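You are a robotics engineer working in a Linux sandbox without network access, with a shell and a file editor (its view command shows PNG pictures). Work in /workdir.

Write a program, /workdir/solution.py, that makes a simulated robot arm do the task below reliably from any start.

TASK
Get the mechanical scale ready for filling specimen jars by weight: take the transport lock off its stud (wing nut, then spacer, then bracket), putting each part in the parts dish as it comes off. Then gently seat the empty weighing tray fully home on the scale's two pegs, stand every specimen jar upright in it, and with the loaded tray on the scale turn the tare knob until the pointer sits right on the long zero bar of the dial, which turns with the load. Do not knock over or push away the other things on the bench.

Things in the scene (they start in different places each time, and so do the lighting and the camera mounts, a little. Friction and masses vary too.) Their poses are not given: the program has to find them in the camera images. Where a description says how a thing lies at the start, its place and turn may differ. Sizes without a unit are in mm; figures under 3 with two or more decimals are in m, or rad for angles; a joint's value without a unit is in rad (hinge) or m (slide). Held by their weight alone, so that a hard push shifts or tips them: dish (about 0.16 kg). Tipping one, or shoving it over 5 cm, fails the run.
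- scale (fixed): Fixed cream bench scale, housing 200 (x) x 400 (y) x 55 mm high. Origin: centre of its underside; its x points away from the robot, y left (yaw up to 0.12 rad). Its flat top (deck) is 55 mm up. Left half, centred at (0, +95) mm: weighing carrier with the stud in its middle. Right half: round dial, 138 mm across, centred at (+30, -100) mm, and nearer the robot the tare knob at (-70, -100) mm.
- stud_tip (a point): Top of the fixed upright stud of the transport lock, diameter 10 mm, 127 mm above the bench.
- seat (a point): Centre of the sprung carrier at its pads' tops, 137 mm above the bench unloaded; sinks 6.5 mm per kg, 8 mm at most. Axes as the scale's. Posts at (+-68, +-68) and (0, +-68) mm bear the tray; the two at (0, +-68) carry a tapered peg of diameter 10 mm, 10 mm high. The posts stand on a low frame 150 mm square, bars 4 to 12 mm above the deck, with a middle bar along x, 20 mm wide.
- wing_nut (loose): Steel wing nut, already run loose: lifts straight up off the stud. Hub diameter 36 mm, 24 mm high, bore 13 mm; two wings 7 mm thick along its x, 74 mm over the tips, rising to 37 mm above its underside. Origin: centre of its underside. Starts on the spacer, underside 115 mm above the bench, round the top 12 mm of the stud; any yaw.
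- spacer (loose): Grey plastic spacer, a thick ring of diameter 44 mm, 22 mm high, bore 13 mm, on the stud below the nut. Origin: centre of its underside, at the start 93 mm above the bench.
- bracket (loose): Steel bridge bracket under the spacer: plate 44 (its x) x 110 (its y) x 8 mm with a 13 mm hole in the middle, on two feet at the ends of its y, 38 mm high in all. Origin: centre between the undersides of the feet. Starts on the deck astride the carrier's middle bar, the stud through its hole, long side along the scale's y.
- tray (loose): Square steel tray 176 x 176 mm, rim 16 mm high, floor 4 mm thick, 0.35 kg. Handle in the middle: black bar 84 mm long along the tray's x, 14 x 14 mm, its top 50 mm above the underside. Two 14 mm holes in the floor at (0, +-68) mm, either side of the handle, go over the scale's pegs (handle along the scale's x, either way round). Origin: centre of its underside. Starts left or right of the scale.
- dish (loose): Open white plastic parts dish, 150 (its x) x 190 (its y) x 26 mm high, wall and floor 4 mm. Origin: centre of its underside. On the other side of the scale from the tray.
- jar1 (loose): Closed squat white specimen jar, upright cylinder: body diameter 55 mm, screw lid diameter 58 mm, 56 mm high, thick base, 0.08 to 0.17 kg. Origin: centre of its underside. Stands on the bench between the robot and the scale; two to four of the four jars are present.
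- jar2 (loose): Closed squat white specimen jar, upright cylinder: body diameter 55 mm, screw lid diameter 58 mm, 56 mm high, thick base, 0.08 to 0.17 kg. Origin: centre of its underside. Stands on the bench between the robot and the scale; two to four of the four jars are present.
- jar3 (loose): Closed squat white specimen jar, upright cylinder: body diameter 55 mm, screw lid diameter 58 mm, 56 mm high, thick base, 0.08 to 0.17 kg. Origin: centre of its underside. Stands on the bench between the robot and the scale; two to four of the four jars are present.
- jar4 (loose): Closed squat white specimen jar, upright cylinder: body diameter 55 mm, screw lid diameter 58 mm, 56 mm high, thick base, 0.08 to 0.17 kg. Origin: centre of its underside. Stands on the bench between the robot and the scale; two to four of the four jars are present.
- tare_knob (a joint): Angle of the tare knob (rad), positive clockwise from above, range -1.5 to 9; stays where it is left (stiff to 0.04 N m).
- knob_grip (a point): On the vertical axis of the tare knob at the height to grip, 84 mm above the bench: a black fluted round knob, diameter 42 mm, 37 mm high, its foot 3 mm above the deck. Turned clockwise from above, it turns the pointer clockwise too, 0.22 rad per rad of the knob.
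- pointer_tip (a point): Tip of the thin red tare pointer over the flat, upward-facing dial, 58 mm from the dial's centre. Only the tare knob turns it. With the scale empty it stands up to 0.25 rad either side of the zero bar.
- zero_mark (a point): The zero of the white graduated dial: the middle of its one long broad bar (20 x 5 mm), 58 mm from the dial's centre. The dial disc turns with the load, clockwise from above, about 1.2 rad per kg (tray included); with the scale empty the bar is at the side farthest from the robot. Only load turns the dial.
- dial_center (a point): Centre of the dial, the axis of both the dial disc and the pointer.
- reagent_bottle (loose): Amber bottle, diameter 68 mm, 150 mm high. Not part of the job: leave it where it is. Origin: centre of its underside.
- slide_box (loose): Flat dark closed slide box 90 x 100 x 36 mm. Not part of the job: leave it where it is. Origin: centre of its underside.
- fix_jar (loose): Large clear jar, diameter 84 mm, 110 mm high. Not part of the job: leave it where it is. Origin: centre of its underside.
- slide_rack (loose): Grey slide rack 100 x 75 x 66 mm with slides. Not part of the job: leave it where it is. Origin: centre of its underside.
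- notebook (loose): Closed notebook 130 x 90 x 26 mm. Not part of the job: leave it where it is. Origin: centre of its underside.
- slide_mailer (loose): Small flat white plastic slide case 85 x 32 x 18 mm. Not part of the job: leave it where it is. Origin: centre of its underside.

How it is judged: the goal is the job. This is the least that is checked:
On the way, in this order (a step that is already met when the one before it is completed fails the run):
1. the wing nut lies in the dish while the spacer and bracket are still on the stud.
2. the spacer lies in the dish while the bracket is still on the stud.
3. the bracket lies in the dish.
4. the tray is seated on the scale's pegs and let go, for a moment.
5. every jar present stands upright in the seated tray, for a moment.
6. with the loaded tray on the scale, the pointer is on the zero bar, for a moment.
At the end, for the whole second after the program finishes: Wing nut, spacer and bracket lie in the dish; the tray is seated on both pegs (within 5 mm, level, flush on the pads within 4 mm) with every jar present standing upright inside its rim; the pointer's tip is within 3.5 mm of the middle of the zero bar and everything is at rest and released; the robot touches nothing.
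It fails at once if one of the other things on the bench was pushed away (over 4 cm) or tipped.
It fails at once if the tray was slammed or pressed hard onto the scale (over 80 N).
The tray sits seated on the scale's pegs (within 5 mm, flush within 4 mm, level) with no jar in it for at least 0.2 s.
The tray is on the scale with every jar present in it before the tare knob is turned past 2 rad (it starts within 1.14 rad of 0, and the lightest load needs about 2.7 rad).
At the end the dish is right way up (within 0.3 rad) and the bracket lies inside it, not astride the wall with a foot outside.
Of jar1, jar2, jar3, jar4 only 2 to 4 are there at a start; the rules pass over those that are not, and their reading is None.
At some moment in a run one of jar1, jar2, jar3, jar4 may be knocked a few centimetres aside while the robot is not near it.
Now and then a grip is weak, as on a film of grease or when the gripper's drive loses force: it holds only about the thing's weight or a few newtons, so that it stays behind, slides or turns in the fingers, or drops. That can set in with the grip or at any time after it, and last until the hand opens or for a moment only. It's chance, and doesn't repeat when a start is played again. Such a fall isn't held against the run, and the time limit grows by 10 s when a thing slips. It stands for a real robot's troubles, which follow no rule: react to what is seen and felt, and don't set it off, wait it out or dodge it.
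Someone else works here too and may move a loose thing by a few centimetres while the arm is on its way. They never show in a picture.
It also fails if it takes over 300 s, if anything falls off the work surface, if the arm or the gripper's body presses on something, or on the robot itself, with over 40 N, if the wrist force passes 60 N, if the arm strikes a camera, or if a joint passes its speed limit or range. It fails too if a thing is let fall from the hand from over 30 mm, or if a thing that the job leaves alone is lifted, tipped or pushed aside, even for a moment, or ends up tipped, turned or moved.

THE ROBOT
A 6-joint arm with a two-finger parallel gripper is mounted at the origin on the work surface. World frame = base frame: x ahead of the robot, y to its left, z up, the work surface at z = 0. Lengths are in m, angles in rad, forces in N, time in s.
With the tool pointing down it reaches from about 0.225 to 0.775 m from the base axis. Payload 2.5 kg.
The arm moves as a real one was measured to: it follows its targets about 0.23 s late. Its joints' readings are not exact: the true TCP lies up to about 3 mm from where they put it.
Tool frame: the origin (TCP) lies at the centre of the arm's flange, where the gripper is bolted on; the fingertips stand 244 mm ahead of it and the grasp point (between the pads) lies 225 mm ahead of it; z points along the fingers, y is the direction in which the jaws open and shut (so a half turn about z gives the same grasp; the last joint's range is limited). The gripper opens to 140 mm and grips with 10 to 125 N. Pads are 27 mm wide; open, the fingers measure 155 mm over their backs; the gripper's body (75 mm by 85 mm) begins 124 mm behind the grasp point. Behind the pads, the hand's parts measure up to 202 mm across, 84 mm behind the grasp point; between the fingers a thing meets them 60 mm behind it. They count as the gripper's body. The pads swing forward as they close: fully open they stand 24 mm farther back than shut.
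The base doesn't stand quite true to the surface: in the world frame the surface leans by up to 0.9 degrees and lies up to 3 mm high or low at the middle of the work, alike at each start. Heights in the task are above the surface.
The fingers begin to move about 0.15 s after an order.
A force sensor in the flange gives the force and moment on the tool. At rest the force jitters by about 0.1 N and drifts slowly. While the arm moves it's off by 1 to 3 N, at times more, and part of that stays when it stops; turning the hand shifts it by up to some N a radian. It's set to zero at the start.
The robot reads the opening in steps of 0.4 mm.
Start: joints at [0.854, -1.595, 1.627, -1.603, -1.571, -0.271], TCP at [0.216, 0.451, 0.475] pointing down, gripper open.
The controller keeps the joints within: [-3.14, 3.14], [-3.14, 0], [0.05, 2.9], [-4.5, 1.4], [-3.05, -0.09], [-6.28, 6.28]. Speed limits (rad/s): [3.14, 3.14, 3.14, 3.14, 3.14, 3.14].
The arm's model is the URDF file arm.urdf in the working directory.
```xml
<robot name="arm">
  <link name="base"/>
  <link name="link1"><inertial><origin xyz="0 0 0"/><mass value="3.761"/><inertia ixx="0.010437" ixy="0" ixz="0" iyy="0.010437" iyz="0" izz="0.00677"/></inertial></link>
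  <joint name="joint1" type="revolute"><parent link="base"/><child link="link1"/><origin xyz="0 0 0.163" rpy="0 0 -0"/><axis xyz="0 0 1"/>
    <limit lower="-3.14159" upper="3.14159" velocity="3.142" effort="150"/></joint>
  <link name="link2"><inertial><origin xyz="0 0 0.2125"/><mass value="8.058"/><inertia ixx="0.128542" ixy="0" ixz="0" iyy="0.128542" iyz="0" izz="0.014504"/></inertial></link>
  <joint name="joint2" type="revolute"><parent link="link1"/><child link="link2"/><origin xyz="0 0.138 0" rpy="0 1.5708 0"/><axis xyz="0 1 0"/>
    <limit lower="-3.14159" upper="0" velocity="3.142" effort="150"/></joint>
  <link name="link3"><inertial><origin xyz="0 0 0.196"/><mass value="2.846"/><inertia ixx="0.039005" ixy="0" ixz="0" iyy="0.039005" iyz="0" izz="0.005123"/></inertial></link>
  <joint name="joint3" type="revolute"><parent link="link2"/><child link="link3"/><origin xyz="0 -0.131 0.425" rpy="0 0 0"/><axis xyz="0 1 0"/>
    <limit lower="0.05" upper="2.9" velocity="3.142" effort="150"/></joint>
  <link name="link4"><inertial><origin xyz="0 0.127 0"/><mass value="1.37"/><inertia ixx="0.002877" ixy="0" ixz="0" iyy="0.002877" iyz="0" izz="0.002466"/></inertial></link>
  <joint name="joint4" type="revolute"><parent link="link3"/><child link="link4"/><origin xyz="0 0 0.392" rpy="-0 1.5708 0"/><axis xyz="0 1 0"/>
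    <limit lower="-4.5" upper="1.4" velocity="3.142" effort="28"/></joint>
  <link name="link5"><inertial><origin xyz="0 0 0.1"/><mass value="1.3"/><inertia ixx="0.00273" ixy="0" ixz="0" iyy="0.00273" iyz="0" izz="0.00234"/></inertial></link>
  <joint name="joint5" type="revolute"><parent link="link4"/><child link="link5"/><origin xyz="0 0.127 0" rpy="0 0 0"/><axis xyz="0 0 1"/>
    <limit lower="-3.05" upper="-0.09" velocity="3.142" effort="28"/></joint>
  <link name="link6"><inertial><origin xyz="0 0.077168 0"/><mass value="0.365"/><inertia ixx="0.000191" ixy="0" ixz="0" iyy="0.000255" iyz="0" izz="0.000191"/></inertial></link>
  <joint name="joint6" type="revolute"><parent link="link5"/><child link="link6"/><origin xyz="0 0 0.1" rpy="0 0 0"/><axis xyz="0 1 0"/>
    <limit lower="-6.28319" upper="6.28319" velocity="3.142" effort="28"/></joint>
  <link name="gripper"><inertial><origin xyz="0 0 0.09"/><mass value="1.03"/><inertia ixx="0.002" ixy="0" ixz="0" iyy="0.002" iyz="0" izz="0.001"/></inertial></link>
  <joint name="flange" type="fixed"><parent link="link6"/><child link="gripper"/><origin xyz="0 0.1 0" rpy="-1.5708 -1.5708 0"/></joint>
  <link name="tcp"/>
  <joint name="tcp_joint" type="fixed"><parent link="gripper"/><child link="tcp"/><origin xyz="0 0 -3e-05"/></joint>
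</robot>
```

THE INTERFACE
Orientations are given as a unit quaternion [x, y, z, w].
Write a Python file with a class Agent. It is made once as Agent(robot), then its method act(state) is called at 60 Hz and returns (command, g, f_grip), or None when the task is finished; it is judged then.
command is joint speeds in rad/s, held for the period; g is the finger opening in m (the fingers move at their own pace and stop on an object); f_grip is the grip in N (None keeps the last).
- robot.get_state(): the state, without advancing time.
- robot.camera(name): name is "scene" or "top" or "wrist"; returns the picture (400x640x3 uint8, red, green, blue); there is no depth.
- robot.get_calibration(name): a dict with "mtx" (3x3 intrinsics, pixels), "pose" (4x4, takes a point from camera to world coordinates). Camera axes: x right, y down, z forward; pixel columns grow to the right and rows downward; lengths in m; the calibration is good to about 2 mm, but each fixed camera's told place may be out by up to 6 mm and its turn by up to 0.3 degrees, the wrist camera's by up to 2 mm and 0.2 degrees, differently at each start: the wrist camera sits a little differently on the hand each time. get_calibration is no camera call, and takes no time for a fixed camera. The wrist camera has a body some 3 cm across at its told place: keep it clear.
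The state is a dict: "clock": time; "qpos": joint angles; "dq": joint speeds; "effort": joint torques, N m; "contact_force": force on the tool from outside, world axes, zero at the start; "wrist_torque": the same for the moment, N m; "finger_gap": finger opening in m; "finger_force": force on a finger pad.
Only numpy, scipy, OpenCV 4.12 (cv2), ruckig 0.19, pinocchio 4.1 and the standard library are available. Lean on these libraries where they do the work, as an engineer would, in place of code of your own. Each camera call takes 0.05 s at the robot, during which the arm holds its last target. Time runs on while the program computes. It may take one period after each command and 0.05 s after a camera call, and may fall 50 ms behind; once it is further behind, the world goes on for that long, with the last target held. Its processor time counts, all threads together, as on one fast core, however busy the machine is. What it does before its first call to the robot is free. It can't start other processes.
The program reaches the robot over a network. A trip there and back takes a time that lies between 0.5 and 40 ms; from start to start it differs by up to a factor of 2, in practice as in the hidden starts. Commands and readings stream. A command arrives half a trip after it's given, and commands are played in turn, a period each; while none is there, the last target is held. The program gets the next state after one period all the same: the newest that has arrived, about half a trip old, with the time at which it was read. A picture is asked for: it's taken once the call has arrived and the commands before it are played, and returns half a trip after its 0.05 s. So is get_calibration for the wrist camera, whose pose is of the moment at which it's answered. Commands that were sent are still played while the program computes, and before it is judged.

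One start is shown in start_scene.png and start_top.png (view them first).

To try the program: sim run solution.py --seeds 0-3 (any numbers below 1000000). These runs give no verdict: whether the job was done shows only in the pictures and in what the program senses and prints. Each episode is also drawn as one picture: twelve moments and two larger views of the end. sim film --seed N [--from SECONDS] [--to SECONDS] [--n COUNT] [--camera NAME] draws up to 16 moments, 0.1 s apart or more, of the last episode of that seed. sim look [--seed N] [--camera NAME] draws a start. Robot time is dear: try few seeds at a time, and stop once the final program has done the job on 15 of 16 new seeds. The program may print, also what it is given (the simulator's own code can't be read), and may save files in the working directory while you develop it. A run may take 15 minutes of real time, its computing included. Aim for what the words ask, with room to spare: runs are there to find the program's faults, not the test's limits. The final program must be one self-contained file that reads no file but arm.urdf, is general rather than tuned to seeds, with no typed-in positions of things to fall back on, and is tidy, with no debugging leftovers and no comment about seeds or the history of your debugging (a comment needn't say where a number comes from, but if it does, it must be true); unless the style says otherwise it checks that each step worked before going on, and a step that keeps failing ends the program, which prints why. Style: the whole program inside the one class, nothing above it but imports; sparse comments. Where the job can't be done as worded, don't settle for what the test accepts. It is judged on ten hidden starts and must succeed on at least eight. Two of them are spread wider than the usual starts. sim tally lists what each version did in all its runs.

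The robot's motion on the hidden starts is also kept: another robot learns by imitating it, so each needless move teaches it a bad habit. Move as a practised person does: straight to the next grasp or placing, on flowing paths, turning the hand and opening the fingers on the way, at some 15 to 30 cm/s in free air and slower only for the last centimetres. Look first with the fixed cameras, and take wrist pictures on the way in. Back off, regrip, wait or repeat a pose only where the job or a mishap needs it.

```bash
cd /workdir; ls -la; sim --help; nproc; python3 -V
```

View /workdir/start_scene.png

View /workdir/start_top.png

```text
total 716
drwxr-xr-x  3 agent agent   4096 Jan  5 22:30 .
drwxr-xr-x 23 root  root    4096 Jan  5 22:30 ..
-rw-r--r--  1 agent agent   2853 Jan  1  1970 arm.urdf
drwxr-xr-x  2 agent agent   4096 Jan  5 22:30 pics
-rw-r--r--  1 agent agent 346101 Jan  1  1970 start_scene.png
-rw-r--r--  1 agent agent 366211 Jan  1  1970 start_top.png
usage: sim [-h] {run,look,film,tally} ...

positional arguments:
  {run,look,film,tally}

options:
  -h, --help            show this help message and exit
4
Python 3.13.15
```

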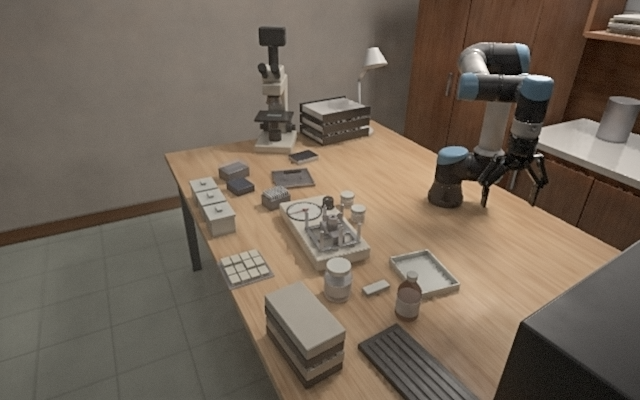

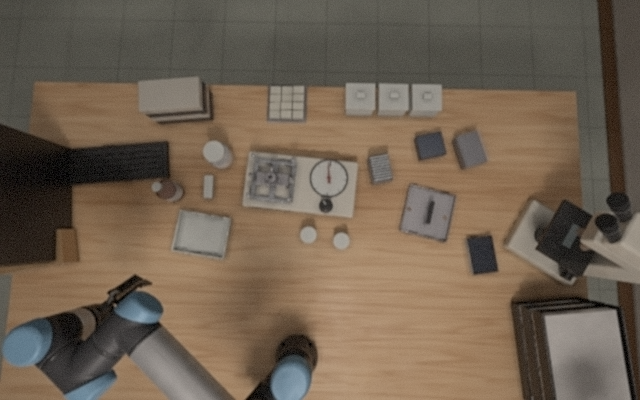

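```bash
cd /workdir; for c in run look film tally; do sim $c --help; done; ls pics; cat arm.urdf | head -5; sim tally; python3 -c "import cv2,scipy,ruckig,pinocchio,numpy;print(numpy.__version__,scipy.__version__)"; pip list 2>/dev/null
```

```bash
cd /workdir; time sim look --seed 1 --camera top; sim look --seed 1 --camera wrist; sim look --seed 2; ls pics
```

```text
usage: sim run [-h] [--seeds SEEDS] [--film] program

positional arguments:
  program

options:
  -h, --help     show this help message and exit
  --seeds SEEDS
  --film
usage: sim look [-h] [--seed SEED] [--camera CAMERA]

options:
  -h, --help       show this help message and exit
  --seed SEED
  --camera CAMERA
usage: sim film [-h] [--seed SEED] [--from START] [--to STOP] [--n N]
                [--camera CAMERA]

options:
  -h, --help       show this help message and exit
  --seed SEED
  --from START
  --to STOP
  --n N
  --camera CAMERA
usage: sim tally [-h] [program]

positional arguments:
  program

options:
  -h, --help  show this help message and exit
<robot name="arm">
  <link name="base"/>
  <link name="link1"><inertial><origin xyz="0 0 0"/><mass value="3.761"/><inertia ixx="0.010437" ixy="0" ixz="0" iyy="0.010437" iyz="0" izz="0.00677"/></inertial></link>
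  <joint name="joint1" type="revolute"><parent link="base"/><child link="link1"/><origin xyz="0 0 0.163" rpy="0 0 -0"/><axis xyz="0 0 1"/>
    <limit lower="-3.14159" upper="3.14159" velocity="3.142" effort="150"/></joint>
no runs yet
2.3.5 1.16.1
```

```text
picture: /workdir/pics/look_1.png
picture: /workdir/pics/look_2.png
picture: /workdir/pics/look_3.png
look_1.png
look_2.png
look_3.png

real	0m1.935s
user	0m0.023s
sys	0m0.004s
```

View /workdir/pics/look_1.png

View /workdir/pics/look_2.png

View /workdir/pics/look_3.png

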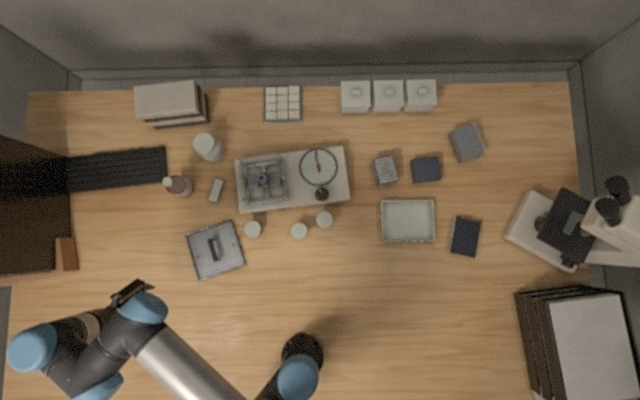

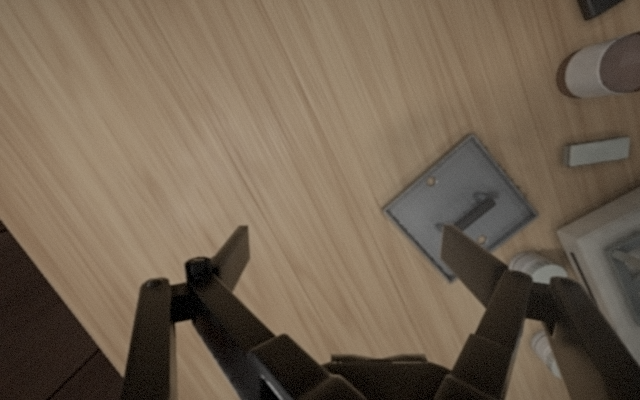

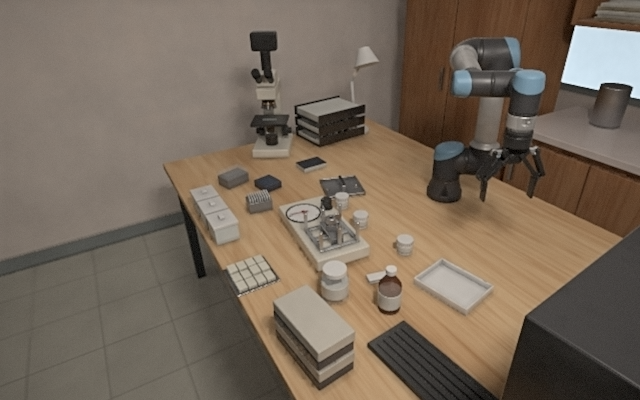

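```bash
cd /workdir; mkdir -p dev data; cat > dev/probe0.py <<'E'
import numpy as np, pickle, time, os
class Agent:
    def __init__(s, robot):
        s.r=robot
    def act(s, st):
        d={'state':st}
        for n in ('top','scene','wrist'):
            d[n]=(s.r.camera(n), s.r.get_calibration(n))
        k=len([f for f in os.listdir('/workdir/data') if f.startswith('start')])
        pickle.dump(d,open(f'/workdir/data/start_{time.time_ns()}.pkl','wb'))
        np.set_printoptions(precision=4,suppress=True)
        print(st, os.getcwd())
        for n in ('top','scene','wrist'): print(n,d[n][1])
        print(s.r.get_state()['clock'])
        return None
E
time sim run dev/probe0.py --seeds 0-1; ls data
for s in $(seq 3 18); do sim look --seed $s --camera top; done >/dev/null; ls pics
```

```text
seed 0: ran (1.46 s)
  peaks (forces smoothed over 0.04 s; joint_speed as a share of its limit): {'wrist_N': 0.02, 'joint_speed': 0.0}
  printed:
    {'clock': 0.0, 'qpos': array([ 0.8537, -1.5945,  1.6272, -1.6035, -1.5708, -0.2714]), 'dq': array([ 0.0007, -0.0003, -0.0013, -0.0004, -0.0014, -0.0001]), 'effort': array([  0.2337, -22.2108, -23.7123,  -2.6695,   0.0242,   0.0096]), 'contact_force': array([0., 0., 0.]), 'wrist_torque': array([-0.    , -0.0005,  0.0003]), 'finger_force': 0.0, 'finger_gap': 0.140049} /workdir
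    top {'mtx': array([[340.6949,   0.    , 325.4416],
           [  0.    , 340.6949, 199.9833],
           [  0.    ,   0.    ,   1.    ]]), 'pose': array([[-0.0074, -0.9934,  0.1142,  0.4073],
           [-0.9999,  0.0058, -0.014 , -0.0815],
           [ 0.0133, -0.1143, -0.9934,  1.2372],
           [ 0.    ,  0.    ,  0.    ,  1.    ]])}
    scene {'mtx': array([[411.533 ,   0.    , 325.1022],
           [  0.    , 411.533 , 199.0421],
           [  0.    ,   0.    ,   1.    ]]), 'pose': array([[-0.8714,  0.2487, -0.4229,  1.1995],
           [ 0.4906,  0.4366, -0.7541,  1.1311],
           [-0.0029, -0.8646, -0.5025,  0.9003],
           [ 0.    ,  0.    ,  0.    ,  1.    ]])}
    wrist {'mtx': array([[291.8594,   0.    , 318.8935],
           [  0.    , 291.8594, 198.5717],
           [  0.    ,   0.    ,   1.    ]]), 'pose': array([[ 0.902 , -0.4186, -0.106 ,  0.233 ],
           [-0.4318, -0.8748, -0.2197,  0.5327],
           [-0.0007,  0.2439, -0.9698,  0.4557],
           [ 0.    ,  0.    ,  0.    ,  1.    ]])}
    0.1583
seed 1: ran (1.46 s)
  peaks (forces smoothed over 0.04 s; joint_speed as a share of its limit): {'wrist_N': 0.02, 'joint_speed': 0.0}
  printed:
    {'clock': 0.0, 'qpos': array([ 0.8537, -1.5945,  1.6272, -1.6035, -1.5708, -0.2713]), 'dq': array([-0.0002,  0.0003, -0.0012,  0.0001,  0.001 ,  0.001 ]), 'effort': array([  0.2389, -22.2425, -23.7003,  -2.6659,   0.0509,   0.0225]), 'contact_force': array([0., 0., 0.]), 'wrist_torque': array([0.0058, 0.0039, 0.0022]), 'finger_force': 0.0, 'finger_gap': 0.140049} /workdir
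    top {'mtx': array([[340.6949,   0.    , 325.4416],
           [  0.    , 340.6949, 199.9833],
           [  0.    ,   0.    ,   1.    ]]), 'pose': array([[-0.0201, -0.9921,  0.1236,  0.3896],
           [-0.9998,  0.0189, -0.0105, -0.0707],
           [ 0.0081, -0.1237, -0.9923,  1.258 ],
           [ 0.    ,  0.    ,  0.    ,  1.    ]])}
    scene {'mtx': array([[411.533 ,   0.    , 325.1022],
           [  0.    , 411.533 , 199.0421],
           [  0.    ,   0.    ,   1.    ]]), 'pose': array([[-0.8662,  0.2513, -0.4319,  1.2026],
           [ 0.4996,  0.4264, -0.754 ,  1.1092],
           [-0.0053, -0.8689, -0.4949,  0.8622],
           [ 0.    ,  0.    ,  0.    ,  1.    ]])}
    wrist {'mtx': array([[291.8594,   0.    , 318.8935],
           [  0.    , 291.8594, 198.5717],
           [  0.    ,   0.    ,   1.    ]]), 'pose': array([[ 0.902 , -0.4186, -0.106 ,  0.233 ],
           [-0.4318, -0.8748, -0.2197,  0.5327],
           [-0.0007,  0.2439, -0.9698,  0.4557],
           [ 0.    ,  0.    ,  0.    ,  1.    ]])}
    0.1583
2 run
start_1799188368670340420.pkl
start_1799188369216261708.pkl
look_1.png
look_10.png
look_11.png
look_12.png
look_13.png
look_14.png
look_15.png
look_16.png
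look_17.png
look_18.png
look_19.png
look_2.png
look_3.png
look_4.png
look_5.png
look_6.png
look_7.png
look_8.png
look_9.png

real	0m2.987s
user	0m0.017s
sys	0m0.009s
```

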